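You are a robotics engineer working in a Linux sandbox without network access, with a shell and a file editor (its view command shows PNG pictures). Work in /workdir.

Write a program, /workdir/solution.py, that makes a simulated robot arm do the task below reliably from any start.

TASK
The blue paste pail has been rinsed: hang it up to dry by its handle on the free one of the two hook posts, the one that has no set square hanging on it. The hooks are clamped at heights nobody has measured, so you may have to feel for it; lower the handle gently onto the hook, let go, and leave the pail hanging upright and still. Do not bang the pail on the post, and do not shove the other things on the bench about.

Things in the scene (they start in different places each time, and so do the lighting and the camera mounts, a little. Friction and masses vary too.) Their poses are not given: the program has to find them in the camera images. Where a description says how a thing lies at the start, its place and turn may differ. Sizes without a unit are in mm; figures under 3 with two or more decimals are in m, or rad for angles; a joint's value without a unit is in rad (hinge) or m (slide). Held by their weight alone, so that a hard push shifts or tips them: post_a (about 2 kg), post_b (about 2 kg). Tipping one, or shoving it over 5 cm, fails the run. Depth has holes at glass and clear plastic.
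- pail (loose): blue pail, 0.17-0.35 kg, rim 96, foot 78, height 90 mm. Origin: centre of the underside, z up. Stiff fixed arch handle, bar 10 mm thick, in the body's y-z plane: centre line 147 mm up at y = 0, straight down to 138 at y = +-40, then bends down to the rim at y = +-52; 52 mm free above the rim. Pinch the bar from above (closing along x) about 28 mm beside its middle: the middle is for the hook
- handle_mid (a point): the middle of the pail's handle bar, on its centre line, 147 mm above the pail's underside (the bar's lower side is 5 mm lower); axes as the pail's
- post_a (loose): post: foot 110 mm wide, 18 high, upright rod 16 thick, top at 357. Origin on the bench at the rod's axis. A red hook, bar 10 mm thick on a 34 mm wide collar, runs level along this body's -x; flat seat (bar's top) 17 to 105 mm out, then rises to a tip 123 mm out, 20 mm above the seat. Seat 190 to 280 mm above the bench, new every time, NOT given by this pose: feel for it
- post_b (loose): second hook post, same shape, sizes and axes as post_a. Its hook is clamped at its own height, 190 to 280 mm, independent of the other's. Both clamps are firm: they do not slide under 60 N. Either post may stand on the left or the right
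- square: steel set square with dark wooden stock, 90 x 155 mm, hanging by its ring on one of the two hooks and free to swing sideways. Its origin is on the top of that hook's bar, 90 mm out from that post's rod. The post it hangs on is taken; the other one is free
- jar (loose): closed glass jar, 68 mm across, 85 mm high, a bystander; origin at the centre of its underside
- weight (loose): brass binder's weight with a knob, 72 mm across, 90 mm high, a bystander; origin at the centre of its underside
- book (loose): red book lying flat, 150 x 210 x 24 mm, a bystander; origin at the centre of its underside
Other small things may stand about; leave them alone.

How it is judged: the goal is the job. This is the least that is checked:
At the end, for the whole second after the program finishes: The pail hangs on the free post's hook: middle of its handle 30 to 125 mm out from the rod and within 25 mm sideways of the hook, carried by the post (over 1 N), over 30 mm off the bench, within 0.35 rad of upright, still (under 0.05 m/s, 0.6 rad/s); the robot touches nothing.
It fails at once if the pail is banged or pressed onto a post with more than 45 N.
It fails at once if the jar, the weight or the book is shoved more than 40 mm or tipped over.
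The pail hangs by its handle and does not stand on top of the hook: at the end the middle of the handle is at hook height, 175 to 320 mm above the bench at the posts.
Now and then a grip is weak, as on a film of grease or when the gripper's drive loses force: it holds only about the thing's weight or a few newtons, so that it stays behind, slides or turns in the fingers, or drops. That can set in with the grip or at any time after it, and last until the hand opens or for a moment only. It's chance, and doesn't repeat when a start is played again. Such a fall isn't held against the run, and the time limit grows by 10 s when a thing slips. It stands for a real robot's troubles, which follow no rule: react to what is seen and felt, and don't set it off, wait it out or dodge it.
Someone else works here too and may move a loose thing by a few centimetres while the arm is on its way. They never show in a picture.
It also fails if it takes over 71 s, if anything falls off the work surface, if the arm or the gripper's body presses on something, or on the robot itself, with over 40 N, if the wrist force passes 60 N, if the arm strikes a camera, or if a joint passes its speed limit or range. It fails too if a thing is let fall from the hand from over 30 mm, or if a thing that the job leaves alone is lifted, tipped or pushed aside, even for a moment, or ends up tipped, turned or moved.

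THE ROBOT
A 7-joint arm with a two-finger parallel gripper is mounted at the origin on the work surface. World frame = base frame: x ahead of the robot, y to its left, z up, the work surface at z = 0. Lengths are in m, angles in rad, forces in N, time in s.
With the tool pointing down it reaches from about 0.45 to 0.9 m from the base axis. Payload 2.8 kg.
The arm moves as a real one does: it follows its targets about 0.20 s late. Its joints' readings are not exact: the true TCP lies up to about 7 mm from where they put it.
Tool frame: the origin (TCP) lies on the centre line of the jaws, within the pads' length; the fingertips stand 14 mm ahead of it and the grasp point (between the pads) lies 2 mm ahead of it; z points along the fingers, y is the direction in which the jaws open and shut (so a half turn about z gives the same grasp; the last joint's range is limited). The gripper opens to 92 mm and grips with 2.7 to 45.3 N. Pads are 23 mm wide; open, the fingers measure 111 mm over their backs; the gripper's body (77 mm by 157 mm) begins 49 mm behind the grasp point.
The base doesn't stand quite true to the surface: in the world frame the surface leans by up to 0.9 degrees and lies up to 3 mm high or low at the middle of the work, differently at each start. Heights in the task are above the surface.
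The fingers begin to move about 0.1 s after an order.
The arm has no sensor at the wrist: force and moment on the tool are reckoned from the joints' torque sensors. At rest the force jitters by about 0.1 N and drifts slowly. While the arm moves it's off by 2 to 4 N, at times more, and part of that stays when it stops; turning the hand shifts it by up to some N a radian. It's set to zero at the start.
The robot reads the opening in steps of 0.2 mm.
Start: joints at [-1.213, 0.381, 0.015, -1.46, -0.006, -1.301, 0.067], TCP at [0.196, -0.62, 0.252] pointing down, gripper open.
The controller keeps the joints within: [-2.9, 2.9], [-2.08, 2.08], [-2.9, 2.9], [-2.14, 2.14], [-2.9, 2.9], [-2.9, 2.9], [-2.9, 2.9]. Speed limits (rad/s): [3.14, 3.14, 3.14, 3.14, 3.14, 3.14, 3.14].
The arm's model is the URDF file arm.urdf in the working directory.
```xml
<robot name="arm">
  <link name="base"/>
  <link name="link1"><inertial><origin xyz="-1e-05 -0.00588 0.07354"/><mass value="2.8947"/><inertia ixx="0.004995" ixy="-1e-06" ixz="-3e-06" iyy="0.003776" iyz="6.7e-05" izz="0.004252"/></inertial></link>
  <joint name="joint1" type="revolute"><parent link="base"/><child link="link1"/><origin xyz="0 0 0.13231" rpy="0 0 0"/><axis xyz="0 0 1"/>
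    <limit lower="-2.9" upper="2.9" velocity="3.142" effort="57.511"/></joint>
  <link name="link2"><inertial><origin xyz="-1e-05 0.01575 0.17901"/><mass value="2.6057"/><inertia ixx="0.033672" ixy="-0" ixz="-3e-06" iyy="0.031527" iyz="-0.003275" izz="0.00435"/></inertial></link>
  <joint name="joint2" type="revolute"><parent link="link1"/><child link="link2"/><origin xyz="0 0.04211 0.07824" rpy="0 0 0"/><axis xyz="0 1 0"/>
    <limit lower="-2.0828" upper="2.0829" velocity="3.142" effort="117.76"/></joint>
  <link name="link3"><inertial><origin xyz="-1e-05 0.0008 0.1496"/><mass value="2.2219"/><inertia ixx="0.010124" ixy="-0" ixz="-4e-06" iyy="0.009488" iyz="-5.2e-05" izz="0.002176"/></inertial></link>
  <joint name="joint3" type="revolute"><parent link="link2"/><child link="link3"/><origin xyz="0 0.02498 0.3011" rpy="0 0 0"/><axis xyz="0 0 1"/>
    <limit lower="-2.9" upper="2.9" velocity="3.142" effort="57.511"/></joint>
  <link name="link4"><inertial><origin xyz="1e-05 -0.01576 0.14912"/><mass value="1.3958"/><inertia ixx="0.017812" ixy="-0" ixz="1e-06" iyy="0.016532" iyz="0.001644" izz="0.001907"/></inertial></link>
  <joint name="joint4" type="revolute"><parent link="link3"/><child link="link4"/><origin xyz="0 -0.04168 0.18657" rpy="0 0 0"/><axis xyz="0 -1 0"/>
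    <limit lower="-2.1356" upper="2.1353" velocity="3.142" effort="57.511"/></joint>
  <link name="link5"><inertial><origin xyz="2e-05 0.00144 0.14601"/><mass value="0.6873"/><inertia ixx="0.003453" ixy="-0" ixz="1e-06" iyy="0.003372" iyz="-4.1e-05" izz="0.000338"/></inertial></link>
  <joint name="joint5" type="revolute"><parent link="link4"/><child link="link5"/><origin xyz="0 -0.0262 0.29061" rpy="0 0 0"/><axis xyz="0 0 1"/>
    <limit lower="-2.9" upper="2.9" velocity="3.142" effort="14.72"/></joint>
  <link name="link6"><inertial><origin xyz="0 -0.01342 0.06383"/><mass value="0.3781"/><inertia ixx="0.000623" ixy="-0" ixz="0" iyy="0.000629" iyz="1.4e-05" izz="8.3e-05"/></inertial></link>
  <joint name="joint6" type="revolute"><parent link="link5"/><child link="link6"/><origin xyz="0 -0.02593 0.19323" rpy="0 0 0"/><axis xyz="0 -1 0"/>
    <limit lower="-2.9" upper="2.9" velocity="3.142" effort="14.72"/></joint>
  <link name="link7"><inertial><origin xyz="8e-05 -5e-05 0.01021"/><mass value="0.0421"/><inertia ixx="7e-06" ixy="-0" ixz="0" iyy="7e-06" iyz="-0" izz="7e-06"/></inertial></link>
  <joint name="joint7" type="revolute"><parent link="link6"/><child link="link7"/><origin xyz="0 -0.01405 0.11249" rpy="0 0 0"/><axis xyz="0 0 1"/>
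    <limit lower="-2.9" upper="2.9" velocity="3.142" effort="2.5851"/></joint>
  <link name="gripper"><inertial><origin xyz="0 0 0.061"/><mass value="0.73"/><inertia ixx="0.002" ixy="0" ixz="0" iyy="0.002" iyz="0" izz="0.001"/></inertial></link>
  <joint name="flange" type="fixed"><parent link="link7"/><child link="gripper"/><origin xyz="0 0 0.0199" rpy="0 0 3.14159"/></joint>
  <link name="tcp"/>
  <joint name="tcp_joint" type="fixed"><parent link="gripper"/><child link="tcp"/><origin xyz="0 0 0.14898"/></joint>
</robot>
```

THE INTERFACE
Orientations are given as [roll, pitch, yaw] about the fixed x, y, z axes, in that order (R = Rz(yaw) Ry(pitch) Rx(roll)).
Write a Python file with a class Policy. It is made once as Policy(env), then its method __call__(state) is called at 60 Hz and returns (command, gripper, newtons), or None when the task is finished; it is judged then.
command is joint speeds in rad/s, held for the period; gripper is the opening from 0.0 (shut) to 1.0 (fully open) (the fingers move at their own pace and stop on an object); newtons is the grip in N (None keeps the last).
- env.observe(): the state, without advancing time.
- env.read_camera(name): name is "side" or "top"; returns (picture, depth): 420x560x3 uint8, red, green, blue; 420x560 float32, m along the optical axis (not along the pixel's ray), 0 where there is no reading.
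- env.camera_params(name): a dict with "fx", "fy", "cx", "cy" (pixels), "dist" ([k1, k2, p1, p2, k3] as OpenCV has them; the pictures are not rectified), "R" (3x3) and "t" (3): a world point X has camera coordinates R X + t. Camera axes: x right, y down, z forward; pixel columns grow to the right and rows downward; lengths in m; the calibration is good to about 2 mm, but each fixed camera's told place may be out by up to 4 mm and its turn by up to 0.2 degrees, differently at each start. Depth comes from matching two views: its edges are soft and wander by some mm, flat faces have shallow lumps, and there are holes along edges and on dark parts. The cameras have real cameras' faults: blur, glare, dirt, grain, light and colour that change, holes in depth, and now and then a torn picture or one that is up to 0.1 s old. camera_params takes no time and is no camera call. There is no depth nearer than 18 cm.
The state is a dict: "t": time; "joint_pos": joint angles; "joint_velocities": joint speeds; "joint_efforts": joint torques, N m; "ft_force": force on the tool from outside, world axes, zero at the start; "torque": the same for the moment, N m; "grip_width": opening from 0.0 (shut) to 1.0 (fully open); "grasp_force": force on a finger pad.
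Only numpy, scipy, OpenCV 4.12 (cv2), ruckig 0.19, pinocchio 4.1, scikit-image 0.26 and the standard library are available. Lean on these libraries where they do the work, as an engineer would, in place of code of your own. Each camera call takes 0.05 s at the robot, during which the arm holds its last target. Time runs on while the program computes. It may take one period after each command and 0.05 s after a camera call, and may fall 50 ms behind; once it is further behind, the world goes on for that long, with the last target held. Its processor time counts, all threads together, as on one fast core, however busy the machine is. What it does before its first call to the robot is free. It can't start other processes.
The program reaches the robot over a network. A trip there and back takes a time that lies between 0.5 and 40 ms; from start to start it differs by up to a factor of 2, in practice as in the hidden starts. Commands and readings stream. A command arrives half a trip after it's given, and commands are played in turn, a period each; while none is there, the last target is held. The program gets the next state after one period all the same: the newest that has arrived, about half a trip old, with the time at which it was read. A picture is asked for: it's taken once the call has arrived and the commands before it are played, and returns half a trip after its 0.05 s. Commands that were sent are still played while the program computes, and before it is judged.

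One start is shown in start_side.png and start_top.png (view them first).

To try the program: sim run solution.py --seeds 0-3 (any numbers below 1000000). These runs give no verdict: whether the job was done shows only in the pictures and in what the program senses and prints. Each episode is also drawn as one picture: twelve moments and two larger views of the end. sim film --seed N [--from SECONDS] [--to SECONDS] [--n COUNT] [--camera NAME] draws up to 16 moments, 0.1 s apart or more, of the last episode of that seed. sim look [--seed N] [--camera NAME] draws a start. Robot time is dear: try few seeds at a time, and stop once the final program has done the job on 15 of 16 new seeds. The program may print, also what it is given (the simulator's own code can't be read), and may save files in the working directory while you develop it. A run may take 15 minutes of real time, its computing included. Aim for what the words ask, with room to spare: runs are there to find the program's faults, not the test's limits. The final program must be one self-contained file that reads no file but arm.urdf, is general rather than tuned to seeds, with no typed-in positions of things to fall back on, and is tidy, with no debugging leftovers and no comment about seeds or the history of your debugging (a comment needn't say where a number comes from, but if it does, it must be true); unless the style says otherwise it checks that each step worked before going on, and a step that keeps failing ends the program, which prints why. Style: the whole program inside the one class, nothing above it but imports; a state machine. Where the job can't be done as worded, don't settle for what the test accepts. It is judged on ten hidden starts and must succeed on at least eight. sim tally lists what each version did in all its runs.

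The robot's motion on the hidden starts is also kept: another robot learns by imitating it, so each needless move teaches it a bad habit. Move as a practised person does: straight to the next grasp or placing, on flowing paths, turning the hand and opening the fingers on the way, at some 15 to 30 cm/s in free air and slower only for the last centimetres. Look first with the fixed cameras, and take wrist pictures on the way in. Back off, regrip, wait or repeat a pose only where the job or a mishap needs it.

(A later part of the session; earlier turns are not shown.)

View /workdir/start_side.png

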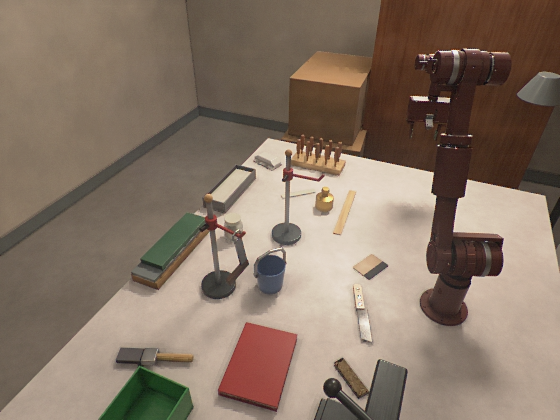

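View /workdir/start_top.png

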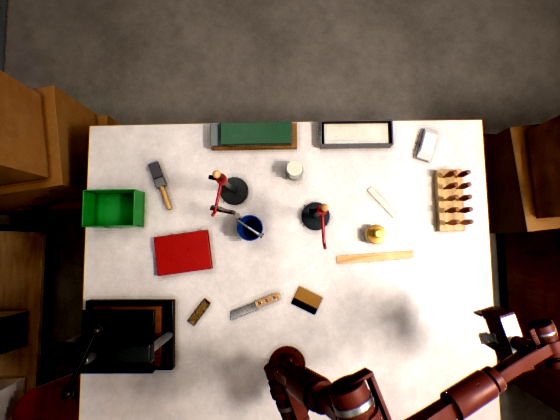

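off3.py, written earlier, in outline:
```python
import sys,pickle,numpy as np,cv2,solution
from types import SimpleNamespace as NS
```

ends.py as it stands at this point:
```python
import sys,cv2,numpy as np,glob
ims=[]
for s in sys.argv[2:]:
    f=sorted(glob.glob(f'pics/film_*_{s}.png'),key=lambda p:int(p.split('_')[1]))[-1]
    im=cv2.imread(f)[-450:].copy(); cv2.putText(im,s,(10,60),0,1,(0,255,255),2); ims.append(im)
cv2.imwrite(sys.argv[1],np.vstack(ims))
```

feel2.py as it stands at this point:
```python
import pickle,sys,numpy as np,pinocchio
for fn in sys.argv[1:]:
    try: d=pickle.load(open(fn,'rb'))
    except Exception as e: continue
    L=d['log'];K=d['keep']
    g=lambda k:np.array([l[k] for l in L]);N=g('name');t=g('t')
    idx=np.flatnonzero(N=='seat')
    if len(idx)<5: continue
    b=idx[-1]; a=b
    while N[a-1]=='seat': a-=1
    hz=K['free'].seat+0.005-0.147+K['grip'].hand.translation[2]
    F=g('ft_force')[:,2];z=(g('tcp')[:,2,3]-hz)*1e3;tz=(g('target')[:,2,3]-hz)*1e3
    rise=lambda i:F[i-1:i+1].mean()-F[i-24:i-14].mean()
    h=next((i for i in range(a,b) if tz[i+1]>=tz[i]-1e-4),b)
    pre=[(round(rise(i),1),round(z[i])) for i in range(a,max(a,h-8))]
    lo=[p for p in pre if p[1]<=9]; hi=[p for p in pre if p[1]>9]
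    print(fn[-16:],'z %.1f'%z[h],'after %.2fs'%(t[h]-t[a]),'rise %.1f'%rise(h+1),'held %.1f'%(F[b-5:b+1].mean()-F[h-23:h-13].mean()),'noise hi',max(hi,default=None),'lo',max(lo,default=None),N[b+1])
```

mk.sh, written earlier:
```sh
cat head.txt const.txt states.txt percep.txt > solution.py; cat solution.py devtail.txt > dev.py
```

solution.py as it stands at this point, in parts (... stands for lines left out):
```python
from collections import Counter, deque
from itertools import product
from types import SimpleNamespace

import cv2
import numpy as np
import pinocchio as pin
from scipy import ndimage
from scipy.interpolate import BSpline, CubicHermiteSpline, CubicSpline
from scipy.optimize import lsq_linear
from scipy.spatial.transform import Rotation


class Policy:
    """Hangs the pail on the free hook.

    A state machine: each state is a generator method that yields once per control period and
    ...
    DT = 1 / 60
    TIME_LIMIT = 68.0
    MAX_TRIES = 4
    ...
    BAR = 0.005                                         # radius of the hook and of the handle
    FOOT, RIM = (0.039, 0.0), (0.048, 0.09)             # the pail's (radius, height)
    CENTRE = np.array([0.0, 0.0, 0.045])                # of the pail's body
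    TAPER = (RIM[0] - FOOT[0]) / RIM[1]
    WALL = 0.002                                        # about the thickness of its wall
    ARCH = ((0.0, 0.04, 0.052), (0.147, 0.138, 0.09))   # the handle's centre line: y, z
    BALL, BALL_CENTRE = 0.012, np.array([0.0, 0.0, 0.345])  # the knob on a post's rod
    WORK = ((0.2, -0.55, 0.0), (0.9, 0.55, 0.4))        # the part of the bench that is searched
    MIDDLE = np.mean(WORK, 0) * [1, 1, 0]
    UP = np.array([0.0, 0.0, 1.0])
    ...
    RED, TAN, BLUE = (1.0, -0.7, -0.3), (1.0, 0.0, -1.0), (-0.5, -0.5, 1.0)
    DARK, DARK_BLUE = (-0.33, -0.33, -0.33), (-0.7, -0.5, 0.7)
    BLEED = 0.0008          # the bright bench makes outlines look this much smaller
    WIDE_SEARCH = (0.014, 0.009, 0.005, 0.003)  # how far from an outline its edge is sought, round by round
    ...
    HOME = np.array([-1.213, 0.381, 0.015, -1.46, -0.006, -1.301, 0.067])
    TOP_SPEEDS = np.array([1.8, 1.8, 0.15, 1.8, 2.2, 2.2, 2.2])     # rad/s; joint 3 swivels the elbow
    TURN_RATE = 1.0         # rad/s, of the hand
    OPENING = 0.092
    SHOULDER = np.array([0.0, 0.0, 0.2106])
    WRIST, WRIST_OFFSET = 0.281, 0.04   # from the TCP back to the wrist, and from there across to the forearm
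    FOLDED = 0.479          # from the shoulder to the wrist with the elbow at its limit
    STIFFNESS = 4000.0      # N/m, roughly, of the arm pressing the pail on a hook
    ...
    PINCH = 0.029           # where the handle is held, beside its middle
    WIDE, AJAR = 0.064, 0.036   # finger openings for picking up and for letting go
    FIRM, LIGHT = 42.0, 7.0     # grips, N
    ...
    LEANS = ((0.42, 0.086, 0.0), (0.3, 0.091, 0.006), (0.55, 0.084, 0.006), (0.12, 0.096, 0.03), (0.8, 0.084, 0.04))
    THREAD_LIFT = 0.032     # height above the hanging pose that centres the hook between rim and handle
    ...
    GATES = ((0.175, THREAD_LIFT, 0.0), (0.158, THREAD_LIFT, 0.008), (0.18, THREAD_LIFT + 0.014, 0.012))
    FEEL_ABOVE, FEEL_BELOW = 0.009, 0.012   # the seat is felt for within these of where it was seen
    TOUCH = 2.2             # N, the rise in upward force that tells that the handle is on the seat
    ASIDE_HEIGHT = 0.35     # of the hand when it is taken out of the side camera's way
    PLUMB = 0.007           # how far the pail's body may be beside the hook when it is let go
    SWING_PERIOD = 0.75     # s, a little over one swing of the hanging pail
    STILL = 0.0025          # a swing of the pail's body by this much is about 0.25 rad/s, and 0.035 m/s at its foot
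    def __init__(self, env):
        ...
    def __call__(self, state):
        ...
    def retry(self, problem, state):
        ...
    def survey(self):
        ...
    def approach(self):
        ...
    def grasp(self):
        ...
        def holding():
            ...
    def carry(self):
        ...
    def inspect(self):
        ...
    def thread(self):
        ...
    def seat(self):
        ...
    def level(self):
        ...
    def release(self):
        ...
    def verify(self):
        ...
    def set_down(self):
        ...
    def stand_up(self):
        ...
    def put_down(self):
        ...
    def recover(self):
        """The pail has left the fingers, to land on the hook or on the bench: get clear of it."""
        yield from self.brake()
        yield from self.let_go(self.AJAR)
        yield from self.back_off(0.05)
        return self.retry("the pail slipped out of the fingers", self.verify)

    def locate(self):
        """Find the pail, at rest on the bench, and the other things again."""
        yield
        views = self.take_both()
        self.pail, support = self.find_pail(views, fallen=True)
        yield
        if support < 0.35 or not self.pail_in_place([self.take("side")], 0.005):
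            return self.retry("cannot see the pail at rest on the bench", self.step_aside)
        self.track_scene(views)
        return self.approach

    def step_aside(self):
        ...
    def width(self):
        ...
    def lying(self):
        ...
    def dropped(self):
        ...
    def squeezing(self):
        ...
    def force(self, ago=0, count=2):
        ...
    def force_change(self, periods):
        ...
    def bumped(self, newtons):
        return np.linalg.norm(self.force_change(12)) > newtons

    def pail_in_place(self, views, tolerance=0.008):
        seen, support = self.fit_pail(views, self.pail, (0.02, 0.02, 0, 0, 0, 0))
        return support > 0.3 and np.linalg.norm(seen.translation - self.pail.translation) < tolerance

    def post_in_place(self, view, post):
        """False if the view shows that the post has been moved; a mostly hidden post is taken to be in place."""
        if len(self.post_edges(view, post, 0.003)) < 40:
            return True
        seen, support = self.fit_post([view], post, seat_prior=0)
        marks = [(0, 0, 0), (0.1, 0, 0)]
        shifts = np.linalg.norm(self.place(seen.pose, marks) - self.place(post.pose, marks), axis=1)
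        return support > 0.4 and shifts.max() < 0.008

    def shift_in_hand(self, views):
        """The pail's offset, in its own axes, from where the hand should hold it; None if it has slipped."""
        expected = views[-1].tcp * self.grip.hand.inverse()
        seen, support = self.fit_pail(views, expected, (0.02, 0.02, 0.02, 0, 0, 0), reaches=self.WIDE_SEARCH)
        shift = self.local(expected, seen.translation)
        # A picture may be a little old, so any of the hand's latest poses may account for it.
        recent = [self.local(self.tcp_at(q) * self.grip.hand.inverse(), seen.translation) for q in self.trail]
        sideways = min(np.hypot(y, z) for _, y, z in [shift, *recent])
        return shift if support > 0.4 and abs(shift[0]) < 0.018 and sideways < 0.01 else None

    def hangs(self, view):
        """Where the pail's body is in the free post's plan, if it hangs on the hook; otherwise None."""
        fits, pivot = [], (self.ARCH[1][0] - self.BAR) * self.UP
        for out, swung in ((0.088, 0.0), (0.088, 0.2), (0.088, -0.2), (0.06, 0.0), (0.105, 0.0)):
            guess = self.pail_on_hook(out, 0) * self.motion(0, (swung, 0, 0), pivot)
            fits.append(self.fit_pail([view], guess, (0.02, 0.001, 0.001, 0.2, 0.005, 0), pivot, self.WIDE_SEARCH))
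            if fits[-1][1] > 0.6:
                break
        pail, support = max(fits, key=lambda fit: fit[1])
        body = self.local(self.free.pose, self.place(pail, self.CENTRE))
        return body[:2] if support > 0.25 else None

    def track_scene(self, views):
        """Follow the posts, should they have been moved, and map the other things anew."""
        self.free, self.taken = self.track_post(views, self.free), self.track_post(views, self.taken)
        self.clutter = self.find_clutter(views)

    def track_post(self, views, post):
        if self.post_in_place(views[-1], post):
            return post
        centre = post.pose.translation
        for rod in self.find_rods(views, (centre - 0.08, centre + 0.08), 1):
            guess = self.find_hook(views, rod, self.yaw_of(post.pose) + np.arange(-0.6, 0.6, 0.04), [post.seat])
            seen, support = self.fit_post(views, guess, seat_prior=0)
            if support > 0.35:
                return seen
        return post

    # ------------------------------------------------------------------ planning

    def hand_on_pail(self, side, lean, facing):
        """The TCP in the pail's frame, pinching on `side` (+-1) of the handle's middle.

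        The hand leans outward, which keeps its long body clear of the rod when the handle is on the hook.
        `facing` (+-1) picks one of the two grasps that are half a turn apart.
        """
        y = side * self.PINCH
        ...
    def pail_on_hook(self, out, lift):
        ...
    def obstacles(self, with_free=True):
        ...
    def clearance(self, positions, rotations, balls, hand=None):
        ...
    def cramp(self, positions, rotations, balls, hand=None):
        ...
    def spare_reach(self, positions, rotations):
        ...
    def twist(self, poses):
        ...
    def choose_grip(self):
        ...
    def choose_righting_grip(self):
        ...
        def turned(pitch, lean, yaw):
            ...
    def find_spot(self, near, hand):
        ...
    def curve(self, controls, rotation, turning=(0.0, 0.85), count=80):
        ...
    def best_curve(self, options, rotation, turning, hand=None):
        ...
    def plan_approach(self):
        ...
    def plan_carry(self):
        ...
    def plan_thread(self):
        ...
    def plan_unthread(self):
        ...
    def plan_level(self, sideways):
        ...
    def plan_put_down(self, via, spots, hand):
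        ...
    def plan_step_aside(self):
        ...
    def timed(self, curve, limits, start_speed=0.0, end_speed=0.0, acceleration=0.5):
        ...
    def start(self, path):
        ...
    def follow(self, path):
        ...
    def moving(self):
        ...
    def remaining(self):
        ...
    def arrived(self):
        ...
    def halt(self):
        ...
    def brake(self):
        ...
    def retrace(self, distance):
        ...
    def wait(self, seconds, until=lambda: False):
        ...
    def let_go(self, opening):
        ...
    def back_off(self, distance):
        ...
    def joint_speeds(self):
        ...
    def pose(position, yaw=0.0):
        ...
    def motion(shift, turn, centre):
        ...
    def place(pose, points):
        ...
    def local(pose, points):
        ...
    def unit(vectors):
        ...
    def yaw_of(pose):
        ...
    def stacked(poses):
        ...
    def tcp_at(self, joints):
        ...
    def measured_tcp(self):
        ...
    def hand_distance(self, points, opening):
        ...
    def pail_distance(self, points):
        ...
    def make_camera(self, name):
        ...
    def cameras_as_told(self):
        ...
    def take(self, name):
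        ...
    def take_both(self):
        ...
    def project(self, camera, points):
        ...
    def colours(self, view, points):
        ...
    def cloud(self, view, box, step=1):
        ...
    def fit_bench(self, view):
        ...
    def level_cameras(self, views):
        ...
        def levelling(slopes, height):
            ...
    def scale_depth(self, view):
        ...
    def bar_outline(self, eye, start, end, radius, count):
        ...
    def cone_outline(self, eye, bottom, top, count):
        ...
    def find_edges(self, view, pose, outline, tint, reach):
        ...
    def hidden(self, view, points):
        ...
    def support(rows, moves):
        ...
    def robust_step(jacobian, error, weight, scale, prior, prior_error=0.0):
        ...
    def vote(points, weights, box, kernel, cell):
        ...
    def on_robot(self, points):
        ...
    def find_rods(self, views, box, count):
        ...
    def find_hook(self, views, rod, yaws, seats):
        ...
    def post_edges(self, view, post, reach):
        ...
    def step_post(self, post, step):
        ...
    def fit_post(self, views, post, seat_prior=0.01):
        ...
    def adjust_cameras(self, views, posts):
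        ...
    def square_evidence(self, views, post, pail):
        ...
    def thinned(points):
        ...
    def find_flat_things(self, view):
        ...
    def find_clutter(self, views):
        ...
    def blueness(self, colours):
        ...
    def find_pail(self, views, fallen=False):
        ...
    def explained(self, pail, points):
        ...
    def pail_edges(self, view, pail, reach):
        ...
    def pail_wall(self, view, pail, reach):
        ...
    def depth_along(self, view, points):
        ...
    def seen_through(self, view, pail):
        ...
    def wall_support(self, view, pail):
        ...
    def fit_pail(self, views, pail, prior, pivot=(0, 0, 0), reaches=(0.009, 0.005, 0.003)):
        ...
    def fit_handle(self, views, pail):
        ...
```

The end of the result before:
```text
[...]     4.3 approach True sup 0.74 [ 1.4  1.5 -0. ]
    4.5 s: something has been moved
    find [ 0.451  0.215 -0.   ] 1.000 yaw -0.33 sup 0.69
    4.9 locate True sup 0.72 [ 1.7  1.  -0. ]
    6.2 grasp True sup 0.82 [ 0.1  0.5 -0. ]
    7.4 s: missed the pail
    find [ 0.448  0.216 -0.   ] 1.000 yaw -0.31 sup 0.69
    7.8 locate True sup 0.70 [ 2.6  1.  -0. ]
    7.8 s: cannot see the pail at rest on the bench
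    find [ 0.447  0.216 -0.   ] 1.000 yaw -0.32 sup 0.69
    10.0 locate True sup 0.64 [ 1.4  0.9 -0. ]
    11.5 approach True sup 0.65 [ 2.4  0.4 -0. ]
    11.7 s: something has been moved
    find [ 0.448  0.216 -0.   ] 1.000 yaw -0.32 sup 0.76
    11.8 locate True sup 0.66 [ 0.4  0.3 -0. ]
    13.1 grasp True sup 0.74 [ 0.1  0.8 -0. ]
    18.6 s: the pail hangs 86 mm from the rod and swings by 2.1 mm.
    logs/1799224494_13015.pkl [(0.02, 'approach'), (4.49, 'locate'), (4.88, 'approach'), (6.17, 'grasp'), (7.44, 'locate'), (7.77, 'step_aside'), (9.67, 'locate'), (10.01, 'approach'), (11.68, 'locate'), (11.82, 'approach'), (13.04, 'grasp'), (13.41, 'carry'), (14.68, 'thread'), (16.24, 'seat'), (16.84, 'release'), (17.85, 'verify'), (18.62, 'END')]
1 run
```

```bash
cd /workdir && cat > off6.py <<'E'
from off3 import *
import glob
rows=[]
for fn in sorted(glob.glob('old/*.pkl'))+sorted(glob.glob('logs/*.pkl')):
    try: P,V=load(fn)
    except Exception: continue
    for t,st,v,obs in V:
        if v.camera is not P.cameras['side'] or st not in('approach','grasp','carry','seat','locate','inspect'): continue
        P.state=obs
        for post in (P.free,P.taken)[:1+(st in('approach','grasp','locate'))]:
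            n=len(P.post_edges(v,post,.003))
            if n<40: continue
            m=[(0,0,0),(0.1,0,0)]
            def test(q):
                seen,sup=P.fit_post([v],q,0);return sup,np.linalg.norm(P.place(seen.pose,m)-P.place(q.pose,m),axis=1).max()
            sup,sh=test(post)
            bad=[test(P.step_post(post,[r*np.cos(a),r*np.sin(a),0,0])) for r in(0.02,0.03,0.045) for a in np.arange(0,6.28,0.785)]
            miss=[s for s,d in bad if d<0.008]
            rows.append([n,sup,sh*1e3,max(miss,default=0),*[sum(s>th for s in miss)/len(bad) for th in (0.25,0.3,0.35,0.4)]])
            if sup<0.5 or sh>0.005: print(fn[-16:],'%.1f'%t,st,post is P.free,n,'sup %.2f shift %.1f'%(sup,sh*1e3))
R=np.array(rows);print(len(R));print(np.percentile(R,[0,5,50,95,100],axis=0));print(R.mean(0))
E
python3 off6.py
```

```text
9221176_1064.pkl 3.0 approach True 46 sup 0.26 shift 7.3
9221176_1064.pkl 7.6 locate True 102 sup 0.32 shift 16.1
9221176_1064.pkl 7.9 locate True 102 sup 0.34 shift 15.8
9221176_1064.pkl 8.9 locate True 102 sup 0.33 shift 15.5
9221176_1064.pkl 9.2 locate True 102 sup 0.33 shift 15.3
9221176_1064.pkl 11.0 approach True 102 sup 0.32 shift 15.9
9221176_1064.pkl 12.1 grasp True 102 sup 0.32 shift 15.4
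9221176_1064.pkl 16.0 locate True 78 sup 0.11 shift 5.3
9221176_1064.pkl 16.1 locate True 78 sup 0.14 shift 5.3
9221176_1064.pkl 17.6 grasp True 100 sup 0.15 shift 5.4
224494_13015.pkl 4.3 approach True 74 sup 0.46 shift 4.2
224494_13015.pkl 4.3 approach False 52 sup 0.37 shift 2.3
224494_13015.pkl 4.5 locate True 57 sup 0.33 shift 0.4
224494_13015.pkl 4.5 locate False 52 sup 0.41 shift 2.3
224494_13015.pkl 4.9 locate True 57 sup 0.36 shift 3.6
224494_13015.pkl 4.9 locate False 51 sup 0.40 shift 2.4
224494_13015.pkl 6.2 grasp True 52 sup 0.35 shift 0.5
224494_13015.pkl 7.5 locate True 60 sup 0.43 shift 1.3
224494_13015.pkl 7.5 locate False 50 sup 0.42 shift 2.3
224494_13015.pkl 7.8 locate True 59 sup 0.48 shift 1.6
224494_13015.pkl 7.8 locate False 50 sup 0.43 shift 2.4
224494_13015.pkl 11.5 approach True 55 sup 0.31 shift 0.5
224494_13015.pkl 11.5 approach False 56 sup 0.38 shift 10.1
224494_13015.pkl 11.7 locate True 57 sup 0.38 shift 0.4
224494_13015.pkl 11.7 locate False 51 sup 0.44 shift 2.2
224494_13015.pkl 11.8 locate True 56 sup 0.41 shift 1.8
224494_13015.pkl 11.8 locate False 52 sup 0.40 shift 2.3
224494_13015.pkl 13.1 grasp True 52 sup 0.40 shift 0.5
436
[[ 40.      0.108   0.059   0.112   0.      0.      0.      0.   ]
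 [ 49.      0.418   0.151   0.138   0.      0.      0.      0.   ]
 [ 98.      0.861   0.404   0.363   0.083   0.042   0.042   0.   ]
 [102.      0.98    3.116   0.431   0.208   0.125   0.083   0.042]
 [102.      0.98   16.121   0.625   0.833   0.625   0.25    0.083]]
[90.837  0.823  1.078  0.329  0.082  0.058  0.033  0.008]
```

```bash
cd /workdir && python3 - <<'E'
s=open('solution.py').read()
old=s[s.index('    def post_in_place(self'):s.index('    def shift_in_hand(self')]
s=s.replace(old,'''    def post_in_place(self, view, post):
        return self.track_post([view], post) is post

''')
a=s.index('    def track_post(self'); old=s[a:s.index('    # ----',a)]
s=s.replace(old,'''    def track_post(self, views, post):
        """The post where it now stands. It counts as moved only if it is clearly seen in another place."""
        if sum(len(self.post_edges(view, post, 0.003)) for view in views) < 40:
            return post
        fits, centre = [self.fit_post(views, post, seat_prior=0)], post.pose.translation
        if fits[0][1] < 0.6:
            yaws = self.yaw_of(post.pose) + np.arange(-0.6, 0.6, 0.04)
            for rod in self.find_rods(views, (centre - 0.08, centre + 0.08), 1):
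                fits.append(self.fit_post(views, self.find_hook(views, rod, yaws, [post.seat]), seat_prior=0))
        seen, support = max(fits, key=lambda fit: fit[1])
        marks = [(0, 0, 0), (0.1, 0, 0)]
        shifts = np.linalg.norm(self.place(seen.pose, marks) - self.place(post.pose, marks), axis=1)
        return seen if support > 0.45 and shifts.max() > 0.008 else post

''')
open('solution.py','w').write(s)
E
cat > off6.py <<'E'
from off3 import *
import glob,collections
C=collections.defaultdict(list);m=[(0,0,0),(0.1,0,0)];rng=np.random.default_rng(0)
for fn in sorted(glob.glob('old/*.pkl'))+sorted(glob.glob('logs/*.pkl')):
    try: P,V=load(fn)
    except Exception: continue
    if '9221176_1064' in fn: continue
    for i,(t,st,v,obs) in enumerate(V):
        if v.camera is not P.cameras['side'] or st not in('approach','grasp','carry','seat','locate','inspect'): continue
        P.state=obs; vs=[V[i-1][2],v] if V[i-1][2].camera is P.cameras['top'] else [v]
        for post in (P.free,P.taken)[:1+(st in('approach','grasp','locate'))]:
            if P.track_post(vs,post) is not post: print('false',fn[-16:],'%.1f'%t,st,post is P.free,len(vs))
            for r in (0.015,0.03,0.045):
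                a=rng.uniform(0,6.28);q=P.step_post(post,[r*np.cos(a),r*np.sin(a),rng.uniform(-.2,.2),0]);s=P.track_post(vs,q)
                C[st].append(np.nan if s is q else 1e3*np.linalg.norm(P.place(s.pose,m)-P.place(post.pose,m),axis=1).max())
for k,e in C.items(): e=np.array(e);print(k,len(e),'missed',np.isnan(e).sum(),'err',np.nanpercentile(e,[50,95,99,100]))
E
python3 off6.py
```

```text
approach 318 missed 22 err [ 0.386  7.138 47.093 58.238]
grasp 366 missed 0 err [0.125 0.549 1.525 4.126]
carry 123 missed 9 err [0.52  3.071 4.161 4.232]
locate 438 missed 26 err [ 0.175  2.239 58.411 76.103]
inspect 21 missed 0 err [0.059 0.611 0.88  0.948]
seat 27 missed 9 err [0.77  2.816 2.979 3.019]
```

```bash
cd /workdir && awk 'length>120' solution.py; python3 -m pyflakes solution.py 2>&1 | head -3; sh mk.sh; mv logs/*.pkl old/; cat moved.txt; cat dev.py moved.txt > dev_moved.py; sim run solution.py --seeds 510 | grep -v drawn; sim run dev_moved.py --seeds 310-311 | grep -v drawn
```

```text
_Q=Policy
class Policy(_Q):
    k=0
    def find_clutter(s,v):
        c=super().find_clutter(v)
        if s.k==0:
            s.k=1;s.a=np.random.default_rng(int(s.pail.translation[1]*50)+100).uniform(0,6.28);s.pail=s.pose([.03*np.cos(s.a),.03*np.sin(s.a),0])*s.pail;print('pail off',s.a)
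        elif s.k==1 and s.opening==0:
            s.k=2;s.free=s.step_post(s.free,[-.01,.03*np.sign(np.sin(s.a)),.1,0]);print('post off')
        return c
seed 510: ran (12.4 s, 0.38 s of it while the program computed)
  peaks (forces smoothed over 0.04 s; joint_speed as a share of its limit): {'wrist_N': 3.25, 'joint_speed': 0.28}
  printed:
    11.1 s: the pail hangs 88 mm from the rod and swings by 0.9 mm.
1 run
seed 310: ran (14.17 s, 0.42 s of it while the program computed)
  peaks (forces smoothed over 0.04 s; joint_speed as a share of its limit): {'wrist_N': 2.83, 'joint_speed': 0.26}
  printed:
    pail off 4.072805573833619
    3.6 s: something has been moved
    post off
    7.3 s: the pail is not in front of the hook
    12.6 s: the pail hangs 84 mm from the rod and swings by 1.6 mm.
    logs/1799224763_16702.pkl [(0.02, 'approach'), (3.56, 'locate'), (3.7, 'approach'), (5.22, 'grasp'), (5.58, 'carry'), (6.99, 'inspect'), (7.29, 'carry'), (8.26, 'thread'), (9.79, 'seat'), (10.88, 'release'), (11.88, 'verify'), (12.64, 'END')]
seed 311: ran (15.06 s, 0.33 s of it while the program computed)
  peaks (forces smoothed over 0.04 s; joint_speed as a share of its limit): {'wrist_N': 3.75, 'joint_speed': 0.4}
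  printed:
    pail off 3.4003468664141803
    3.3 s: something has been moved
    post off
    8.3 s: the pail is not in front of the hook
    13.5 s: the pail hangs 87 mm from the rod and swings by 0.9 mm.
    logs/1799224762_16704.pkl [(0.02, 'approach'), (3.34, 'locate'), (3.48, 'approach'), (4.97, 'grasp'), (5.33, 'carry'), (7.97, 'inspect'), (8.27, 'carry'), (9.25, 'thread'), (10.77, 'seat'), (11.78, 'release'), (12.78, 'verify'), (13.54, 'END')]
2 run
```

```bash
cd /workdir && md5sum solution.py; sim run solution.py --seeds 600-603 2>&1 | grep -v drawn; python3 ends.py e.png 600 601 602 603
```

View /workdir/e.png

```text
bdab3139ade16018725632ee887728bf  solution.py
seed 600: ran (12.42 s, 0.31 s of it while the program computed)
  peaks (forces smoothed over 0.04 s; joint_speed as a share of its limit): {'wrist_N': 3.36, 'joint_speed': 0.2}
  printed:
    11.1 s: the pail hangs 84 mm from the rod and swings by 1.0 mm.
seed 601: ran (12.67 s, 0.22 s of it while the program computed)
  peaks (forces smoothed over 0.04 s; joint_speed as a share of its limit): {'wrist_N': 3.25, 'joint_speed': 0.33}
  printed:
    11.4 s: the pail hangs 86 mm from the rod and swings by 1.9 mm.
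seed 602: ran (69.35 s, 0.43 s of it while the program computed)
  peaks (forces smoothed over 0.04 s; joint_speed as a share of its limit): {'wrist_N': 2.42, 'joint_speed': 0.23}
  printed:
    5.3 s: the grip is weak
    6.4 s: the pail slipped out of the fingers
    Giving up: out of time.
seed 603: ran (12.52 s, 0.38 s of it while the program computed)
  peaks (forces smoothed over 0.04 s; joint_speed as a share of its limit): {'wrist_N': 3.07, 'joint_speed': 0.15}
  printed:
    11.2 s: the pail hangs 84 mm from the rod and swings by 1.5 mm.
4 run
```

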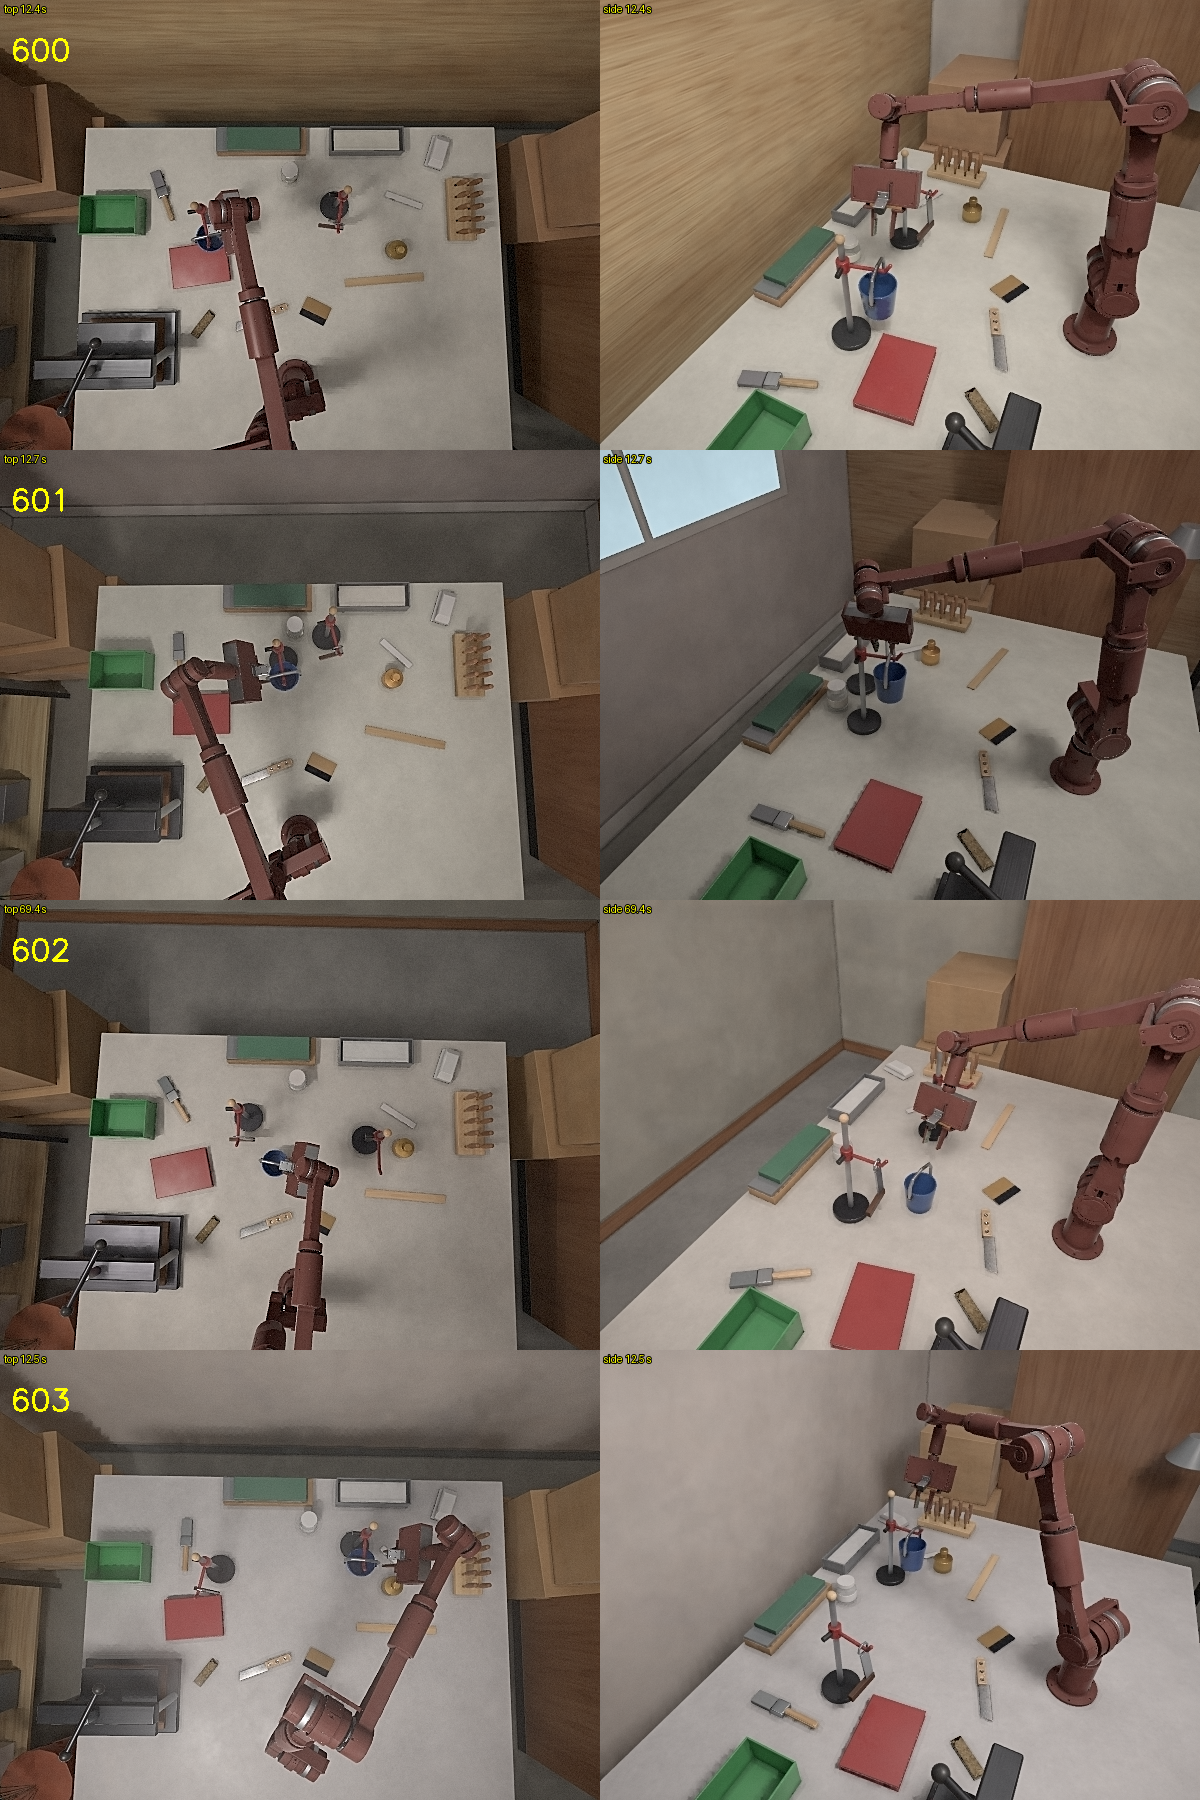

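```bash
cd /workdir && cat > slip.txt <<'E'
_Q=Policy
class Policy(_Q):
    t0=None
    def meddle(s,r):
        if r is None: return r
        if s.t0 is None and s.name=='carry': s.t0=s.state['t'];print('inject',s.t0)
        if s.t0 is not None and s.state['t']<s.t0+0.7: return r[0],0.2,r[2]
        return r
    TIME_LIMIT=TL
E
rm -f logs/*; (cat dev.py; sed 's/=TL/=8.5/' slip.txt) > dev_slip.py; sim run dev_slip.py --seeds 602 | grep -v drawn
cat > off7.py <<'E'
from off3 import *
import glob
Pos=[];Neg=[]
for fn in sorted(glob.glob('old/*.pkl'))+sorted(glob.glob('logs/*.pkl')):
    try: P,V=load(fn)
    except Exception: continue
    if '9221176_1064' in fn: continue
    fp=P.fit_pail;rec=[]
    def spy(*a,**k): r=fp(*a,**k);rec.append(r);return r
    P.fit_pail=spy;out={}
    for i,(t,st,v,obs) in enumerate(V):
        if v.camera is not P.cameras['side']: continue
        P.state=obs;rec.clear();P.hangs(v);p,s=max(rec,key=lambda f:f[1]);n=len(P.pail_edges(v,p,.003));w=P.wall_support(v,p)
        if st in('survey','approach','grasp','locate'): Neg.append((s,w,n,fn[-12:],st))
        elif st in('verify','extra','seat','level'): out.setdefault(st,[]).append((s,w))
    print(fn[-12:],{k:'%.2f-%.2f w%.2f-%.2f'%(min(x)[0],max(x)[0],min(y[1] for y in x),max(y[1] for y in x)) for k,x in out.items()})
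print(len(Neg));print(*sorted(Neg)[-8:],sep='\n')
E
python3 off7.py
```

```text
seed 602: ran (10.03 s, 0.23 s of it while the program computed)
  peaks (forces smoothed over 0.04 s; joint_speed as a share of its limit): {'wrist_N': 22.47, 'joint_speed': 0.23}
  printed:
    inject 4.7083
    5.0 s: the grip is weak
    6.7 s: the pail was put down to be taken anew
    Giving up: out of time.
    logs/1799225441_6818.pkl [(0.02, 'approach'), (4.35, 'grasp'), (4.71, 'carry'), (5.04, 'set_down'), (5.06, 'put_down'), (6.72, 'locate'), (6.86, 'approach'), (8.16, 'grasp'), (8.51, 'END')]
1 run
51_12187.pkl {'verify': '0.80-0.87 w0.56-0.80', 'extra': '0.81-0.83 w0.66-0.74'}
53_12188.pkl {'verify': '0.67-0.78 w0.70-0.90', 'extra': '0.70-0.74 w0.78-0.83'}
54_12186.pkl {'verify': '0.67-0.74 w0.82-0.95', 'extra': '0.69-0.74 w0.85-0.95'}
56_12183.pkl {'verify': '0.89-0.95 w0.59-0.89', 'extra': '0.91-0.91 w0.65-0.88'}
33_18721.pkl {'verify': '0.97-1.00 w0.63-0.81', 'extra': '0.98-1.00 w0.64-0.68'}
34_18722.pkl {'verify': '0.76-0.83 w0.61-0.86', 'extra': '0.81-0.82 w0.72-0.78'}
38_18724.pkl {'verify': '0.73-0.83 w0.77-1.00', 'extra': '0.76-0.80 w0.85-0.94'}
71_22962.pkl {'verify': '0.95-0.97 w0.56-0.74', 'extra': '0.95-0.97 w0.59-0.68'}
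80_23554.pkl {'verify': '0.75-0.85 w0.78-0.95', 'extra': '0.81-0.82 w0.85-0.90'}
12_28083.pkl {'verify': '0.62-0.76 w0.47-0.89', 'extra': '0.69-0.69 w0.78-0.78'}
19_29585.pkl {'verify': '0.94-0.98 w0.49-0.78', 'extra': '0.97-0.97 w0.62-0.74'}
31_28449.pkl {'verify': '0.83-0.92 w0.60-0.82', 'extra': '0.89-0.90 w0.77-0.90'}
552_1562.pkl {'verify': '0.97-1.00 w0.63-0.83', 'extra': '0.98-1.00 w0.69-0.78'}
559_2596.pkl {'verify': '0.67-0.73 w0.80-0.92', 'extra': '0.67-0.73 w0.79-0.92'}
99_20844.pkl {'verify': '0.73-0.81 w0.61-0.75', 'extra': '0.76-0.78 w0.68-0.81'}
26_20846.pkl {'verify': '0.53-0.69 w0.62-0.86', 'extra': '0.66-0.72 w0.78-0.92'}
10_26533.pkl {'extra': '0.06-0.07 w0.00-0.00'}
11_26535.pkl {'extra': '0.00-0.01 w0.00-0.00'}
25_26532.pkl {'verify': '0.72-0.82 w0.67-0.86', 'extra': '0.73-0.75 w0.55-0.67'}
37_26530.pkl {'extra': '0.08-0.09 w0.05-0.11'}
175_1066.pkl {'extra': '0.01-0.02 w0.00-0.00'}
178_1067.pkl {'verify': '0.66-0.79 w0.68-0.93', 'extra': '0.74-0.76 w0.80-0.85'}
227_1063.pkl {'verify': '0.97-0.97 w0.69-0.69', 'extra': '0.95-0.97 w0.83-0.89'}
65_12117.pkl {'verify': '0.92-0.98 w0.63-0.89', 'extra': '0.94-0.98 w0.77-0.77'}
67_12115.pkl {'verify': '0.65-0.74 w0.82-0.95', 'extra': '0.67-0.70 w0.79-0.89'}
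52_16667.pkl {'verify': '0.70-0.84 w0.66-0.81', 'extra': '0.79-0.85 w0.62-0.81'}
05_16662.pkl {'verify': '0.73-0.98 w0.64-0.86', 'extra': '0.86-0.92 w0.82-0.82'}
12_16664.pkl {'verify': '0.69-0.80 w0.72-0.92', 'extra': '0.71-0.80 w0.76-0.93'}
32_16671.pkl {'verify': '0.83-0.98 w0.56-0.82', 'extra': '0.95-0.97 w0.62-0.80'}
965_7710.pkl {'seat': '0.78-0.78 w0.89-0.89', 'level': '0.73-0.76 w0.74-0.85', 'verify': '0.70-0.79 w0.75-0.90', 'extra': '0.76-0.76 w0.88-0.88'}
966_7713.pkl {'seat': '0.81-0.81 w0.73-0.73', 'level': '0.83-0.97 w0.69-0.83', 'verify': '0.95-0.98 w0.68-0.85', 'extra': '0.95-0.95 w0.65-0.68'}
981_7709.pkl {'seat': '0.88-0.88 w0.67-0.67', 'verify': '0.85-0.92 w0.65-0.84', 'extra': '0.89-0.91 w0.60-0.74'}
54_12746.pkl {'seat': '0.50-0.53 w0.75-0.78', 'level': '0.46-0.46 w0.72-0.72', 'verify': '0.73-0.81 w0.51-0.82', 'extra': '0.74-0.74 w0.75-0.77'}
58_12745.pkl {'seat': '0.81-0.81 w0.70-0.70', 'verify': '0.82-0.85 w0.65-0.88', 'extra': '0.83-0.84 w0.67-0.87'}
73_12742.pkl {'seat': '0.95-0.95 w0.77-0.77', 'verify': '0.95-0.98 w0.67-0.82', 'extra': '0.97-1.00 w0.61-0.69'}
51_21140.pkl {'verify': '0.05-0.08 w0.00-0.00', 'extra': '0.72-0.77 w0.78-0.85'}
95_21144.pkl {'verify': '0.01-0.01 w0.00-0.00', 'extra': '0.84-0.85 w0.59-0.70'}
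89_21139.pkl {'verify': '0.48-0.61 w0.65-0.88', 'extra': '0.57-0.61 w0.63-0.71'}
62_22399.pkl {'seat': '0.56-0.56 w0.77-0.77', 'verify': '0.82-0.91 w0.65-0.82', 'extra': '0.83-0.89 w0.56-0.72'}
94_13015.pkl {'seat': '0.68-0.68 w0.78-0.78', 'verify': '0.62-0.73 w0.69-0.88', 'extra': '0.69-0.73 w0.74-0.86'}
441_6818.pkl {'extra': '0.03-0.04 w0.00-0.00'}
233
(np.float64(0.22564102564102564), np.float64(0.0), 38, '94_13015.pkl', 'locate')
(np.float64(0.25), np.float64(0.0), 6, '441_6818.pkl', 'approach')
(np.float64(0.25), np.float64(0.0), 11, '25_26532.pkl', 'grasp')
(np.float64(0.25), np.float64(0.0), 27, '94_13015.pkl', 'locate')
(np.float64(0.2559375), np.float64(0.0), 31, '94_13015.pkl', 'locate')
(np.float64(0.26296296296296295), np.float64(0.0), 27, '94_13015.pkl', 'locate')
(np.float64(0.3911111111111111), np.float64(0.0), 25, '51_21140.pkl', 'locate')
(np.float64(0.43555555555555553), np.float64(0.0), 27, '51_21140.pkl', 'locate')
```

```bash
cd /workdir && python3 - <<'E'
s=open('solution.py').read()
def rep(a,b):
    global s
    assert s.count(a)==1,a
    s=s.replace(a,b)
rep('''        return body[:2] if support > 0.25 else None''','''        return body[:2] if support > 0.3 and self.wall_support(view, pail) > 0.3 else None''')
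rep('''self.retry("the pail slipped out of the fingers", self.verify)''','''self.retry("the pail slipped out of the fingers", self.locate)''')
rep('''        """Find the pail, at rest on the bench, and the other things again."""
        yield
        views = self.take_both()
''','''        """Find the pail, on the hook or at rest on the bench, and the other things again."""
        yield
        views = self.take_both()
        if self.hangs(views[-1]) is not None:
            return self.verify
''')
open('solution.py','w').write(s)
E
sed -i 's/^print(len(Neg)).*/print(len(Neg),"negatives; top wall",sorted(x[1] for x in Neg)[-4:])/; s/^    print(fn\[-12:\].*//' off7.py; python3 off7.py; sh mk.sh; cat drop.txt
```

```text
233 negatives; top wall [np.float64(0.16279069767441862), np.float64(0.16666666666666666), np.float64(0.17073170731707318), np.float64(0.20454545454545456)]
_Q=Policy
class Policy(_Q):
    t0=None
    def meddle(s,r):
        if r is None: return r
        k=int(s.pail.translation[0]*1e4)%3 if s.pail is not None and s.t0 is None else 0
        if s.t0 is None and WHEN(s,k): s.t0=s.state['t']; print('inject',s.t0,s.name,'bottom',(s.measured_tcp()*s.grip.hand.inverse()).translation.round(3))
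        if s.t0 is not None and s.state['t']<s.t0+0.16: return r[0],0.22,r[2]
        return r
    def squeezing(s): return super().squeezing() or (s.t0 is not None and s.state['t']<s.t0+0.6)
WHEN=lambda s,k: s.name=='carry' and s.path is not None and s.clock>s.path.duration*0.6
```

```bash
cd /workdir && rm -f logs/*; 
(cat dev.py; sed "s/^WHEN=.*/WHEN=lambda s,k: s.name=='carry'/; s/s.t0+0.16/s.t0+0.75/; s/s.t0+0.6/s.t0+1.3/" drop.txt) > dev_drop.py; sim run dev_drop.py --seeds 602 | grep -v -e drawn -e logs/
cat dev.py drop.txt > dev_drop.py; sim run dev_drop.py --seeds 320 | grep -v -e drawn -e logs/
(cat dev.py; sed "s/^WHEN=.*/WHEN=lambda s,k: s.name=='thread' and s.remaining()<0.045/" drop.txt) > dev_drop.py; sim run dev_drop.py --seeds 321 | grep -v -e drawn -e logs/; python3 ends.py e.png 602 320 321
```

View /workdir/e.png

```text
seed 602: ran (18.05 s, 0.46 s of it while the program computed)
  peaks (forces smoothed over 0.04 s; joint_speed as a share of its limit): {'wrist_N': 3.0, 'joint_speed': 0.23}
  printed:
    inject 4.6917 carry bottom [ 0.454  0.09  -0.   ]
    6.7 s: the pail slipped out of the fingers
    16.5 s: the pail hangs 85 mm from the rod and swings by 2.3 mm.
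1 run
seed 320: ran (29.75 s, 1.0 s of it while the program computed)
  peaks (forces smoothed over 0.04 s; joint_speed as a share of its limit): {'wrist_N': 10.82, 'joint_speed': 0.34}
  printed:
    inject 6.9583 carry bottom [0.444 0.033 0.152]
    8.4 s: the pail slipped out of the fingers
    16.4 s: the pail was put down to be taken anew
    25.2 s: the pail is not plumb on the hook
    28.2 s: the pail hangs 85 mm from the rod and swings by 0.9 mm.
1 run
seed 321: ran (28.46 s, 0.7 s of it while the program computed)
  peaks (forces smoothed over 0.04 s; joint_speed as a share of its limit): {'wrist_N': 8.46, 'joint_speed': 0.41}
  printed:
    7.5 s: the pail has slipped in the fingers
    11.1 s: the pail was put down to be taken anew
    inject 16.2 thread bottom [ 0.553 -0.279  0.167]
    17.9 s: the handle caught on the hook
    19.2 s: the pail slipped out of the fingers
    26.9 s: the pail hangs 97 mm from the rod and swings by 2.0 mm.
1 run
```

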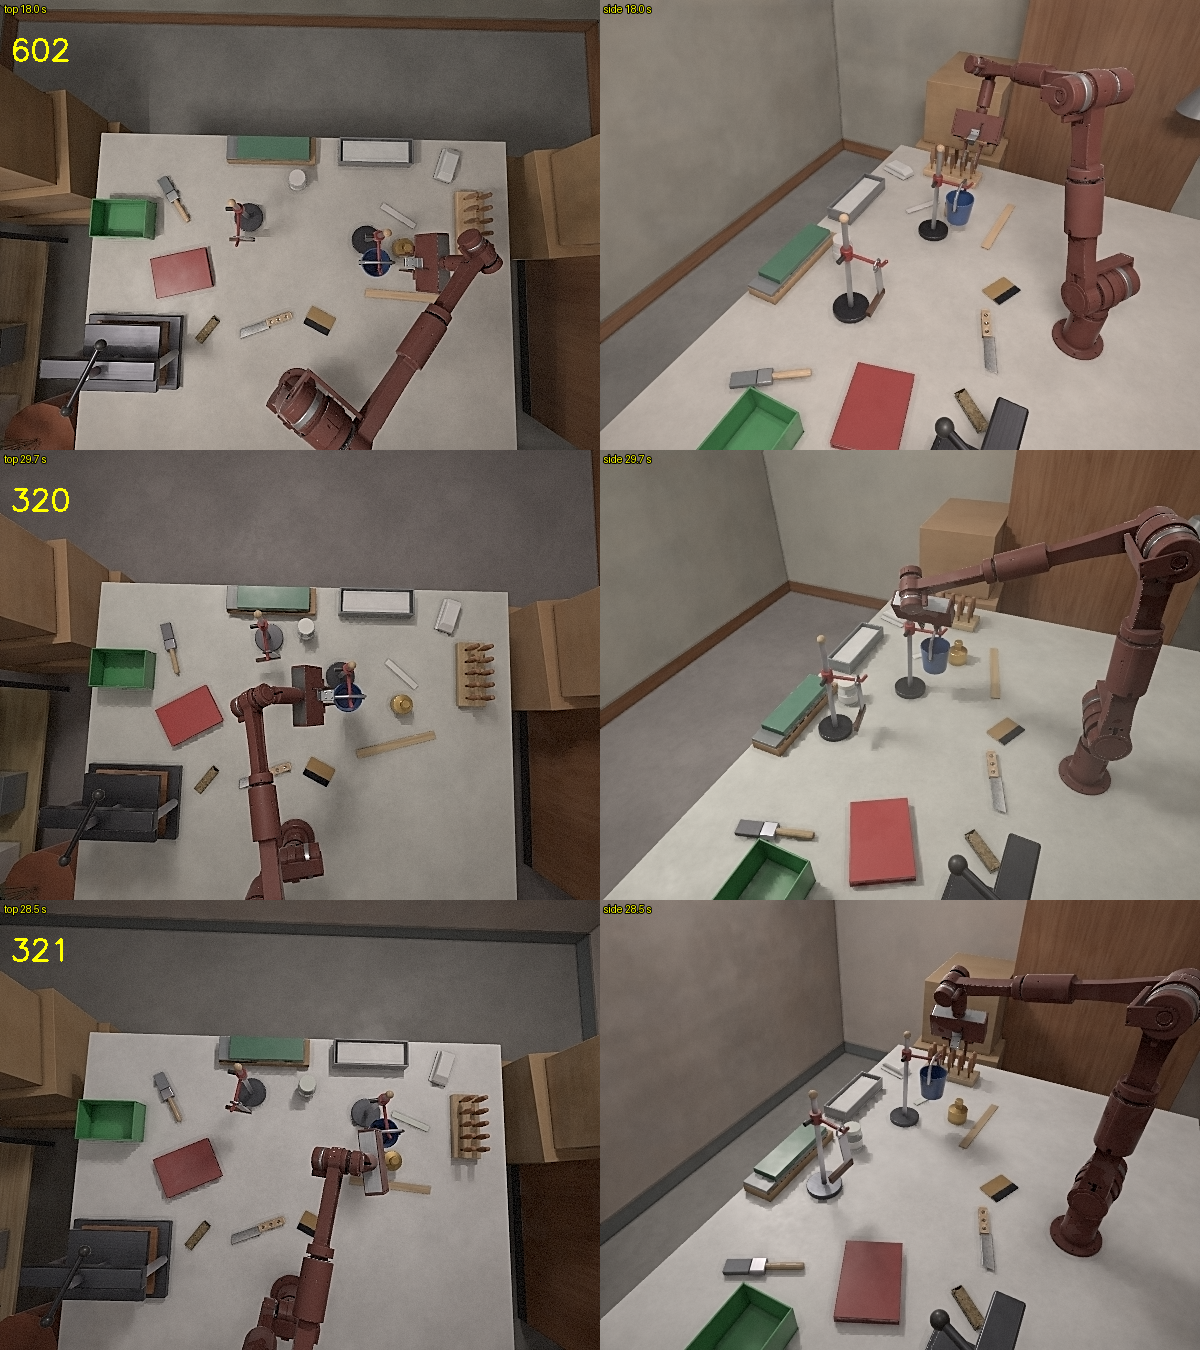

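```bash
cd /workdir && cat > off8.py <<'E'
from off3 import *
import glob
fs=sorted(glob.glob('logs/*.pkl'))
P,V=load(fs[-1]);im=[]
for t,st,v,obs in V:
    if st in('carry','inspect') and t<17:
        P.state=obs;e=v.tcp*P.grip.hand.inverse()
        s,sup=P.fit_pail([v],e,(0.02,0.02,0.02,0,0,0),reaches=P.WIDE_SEARCH)
        print('%.1f'%t,st,1e3*P.local(e,s.translation),'%.2f'%sup,obs['grip_width']*92,obs['grasp_force'])
        I=cv2.resize(v.picture[...,::-1],None,fx=5,fy=5,interpolation=cv2.INTER_CUBIC)
        r=P.pail_edges(v,e,0.003);u,w=P.project(v.camera,r[:,:3])
        for a,b in zip(u,w): cv2.circle(I,(int(a*5+2),int(b*5+2)),2,(0,255,0),-1)
        u,w=P.project(v.camera,P.place(e,[[0.0,0,0.08]]));x,y=int(u[0]*5),int(w[0]*5);im.append(I[y-200:y+200,x-160:x+160])
cv2.imwrite('v.png',np.hstack(im))
E
python3 off8.py; python3 feel2.py logs/*.pkl | sed 's/np.float64//g'
```

View /workdir/v.png

```text
7.2 carry [-6.947 -6.404 13.812] 0.34 9.222100895392009 42.00082137569552
7.5 inspect [ -8.72  -20.483   5.477] 0.12 9.222100895392009 42.00039033894427
7.5 inspect [-6.027 -3.761 12.988] 0.32 9.222100895392009 42.00125905073946
15.1 carry [-3.915  2.873 -1.146] 0.85 9.222100895392009 41.60476874560118
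9225540_8064.pkl z -0.3 after 0.87s rise 2.3 held 3.3 noise hi ((-0.1), 18) lo ((0.1), 7) release
9225598_9995.pkl z 7.0 after 0.37s rise 3.1 held 1.0 noise hi ((1.7), 15) lo None level
```

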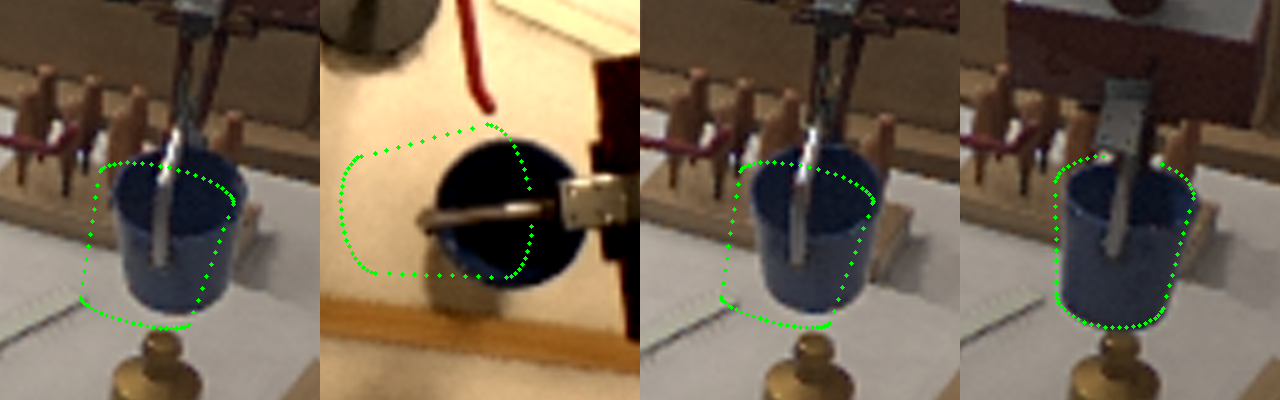

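```bash
cd /workdir && python3 - <<'E'
s=open('off8.py').read()
s=s.replace("for t,st,v,obs in V:","""import pinocchio as pin
P.state=V[0][3];p0=P.find_pail([V[0][2],V[1][2]])[0]
L=pickle.load(open(fs[-1],'rb'))['log'];P.grip.hand=p0.inverse()*pin.SE3(next(l['tcp'] for l in L if l['name']=='carry'))
print(P.grip.hand.translation,[(round(l['t'],1),round(l['grasp_force']),round(l['grip_width']*92,1)) for l in L if l['name']=='carry' and l['t']<8][::15])
for t,st,v,obs in V:""").replace("t<17","t<9")
exec(s)
E
```

View /workdir/v.png

```text
[ 0.    -0.03   0.143] [(4.7, 41, 9.4), (4.9, 42, 9.2), (5.2, 42, 9.2), (5.4, 42, 9.2), (5.7, 42, 9.2), (5.9, 42, 9.2), (6.2, 42, 9.2), (6.4, 42, 9.2), (6.7, 42, 9.2), (6.9, 42, 9.2), (7.2, 42, 9.2)]
7.2 carry [ -7.957 -26.525  -3.672] 0.48 9.222100895392009 42.00082137569552
7.5 inspect [ -9.382 -21.168  -9.723] 0.73 9.222100895392009 42.00039033894427
7.5 inspect [ -6.602 -27.565  -3.834] 0.50 9.222100895392009 42.00125905073946
```

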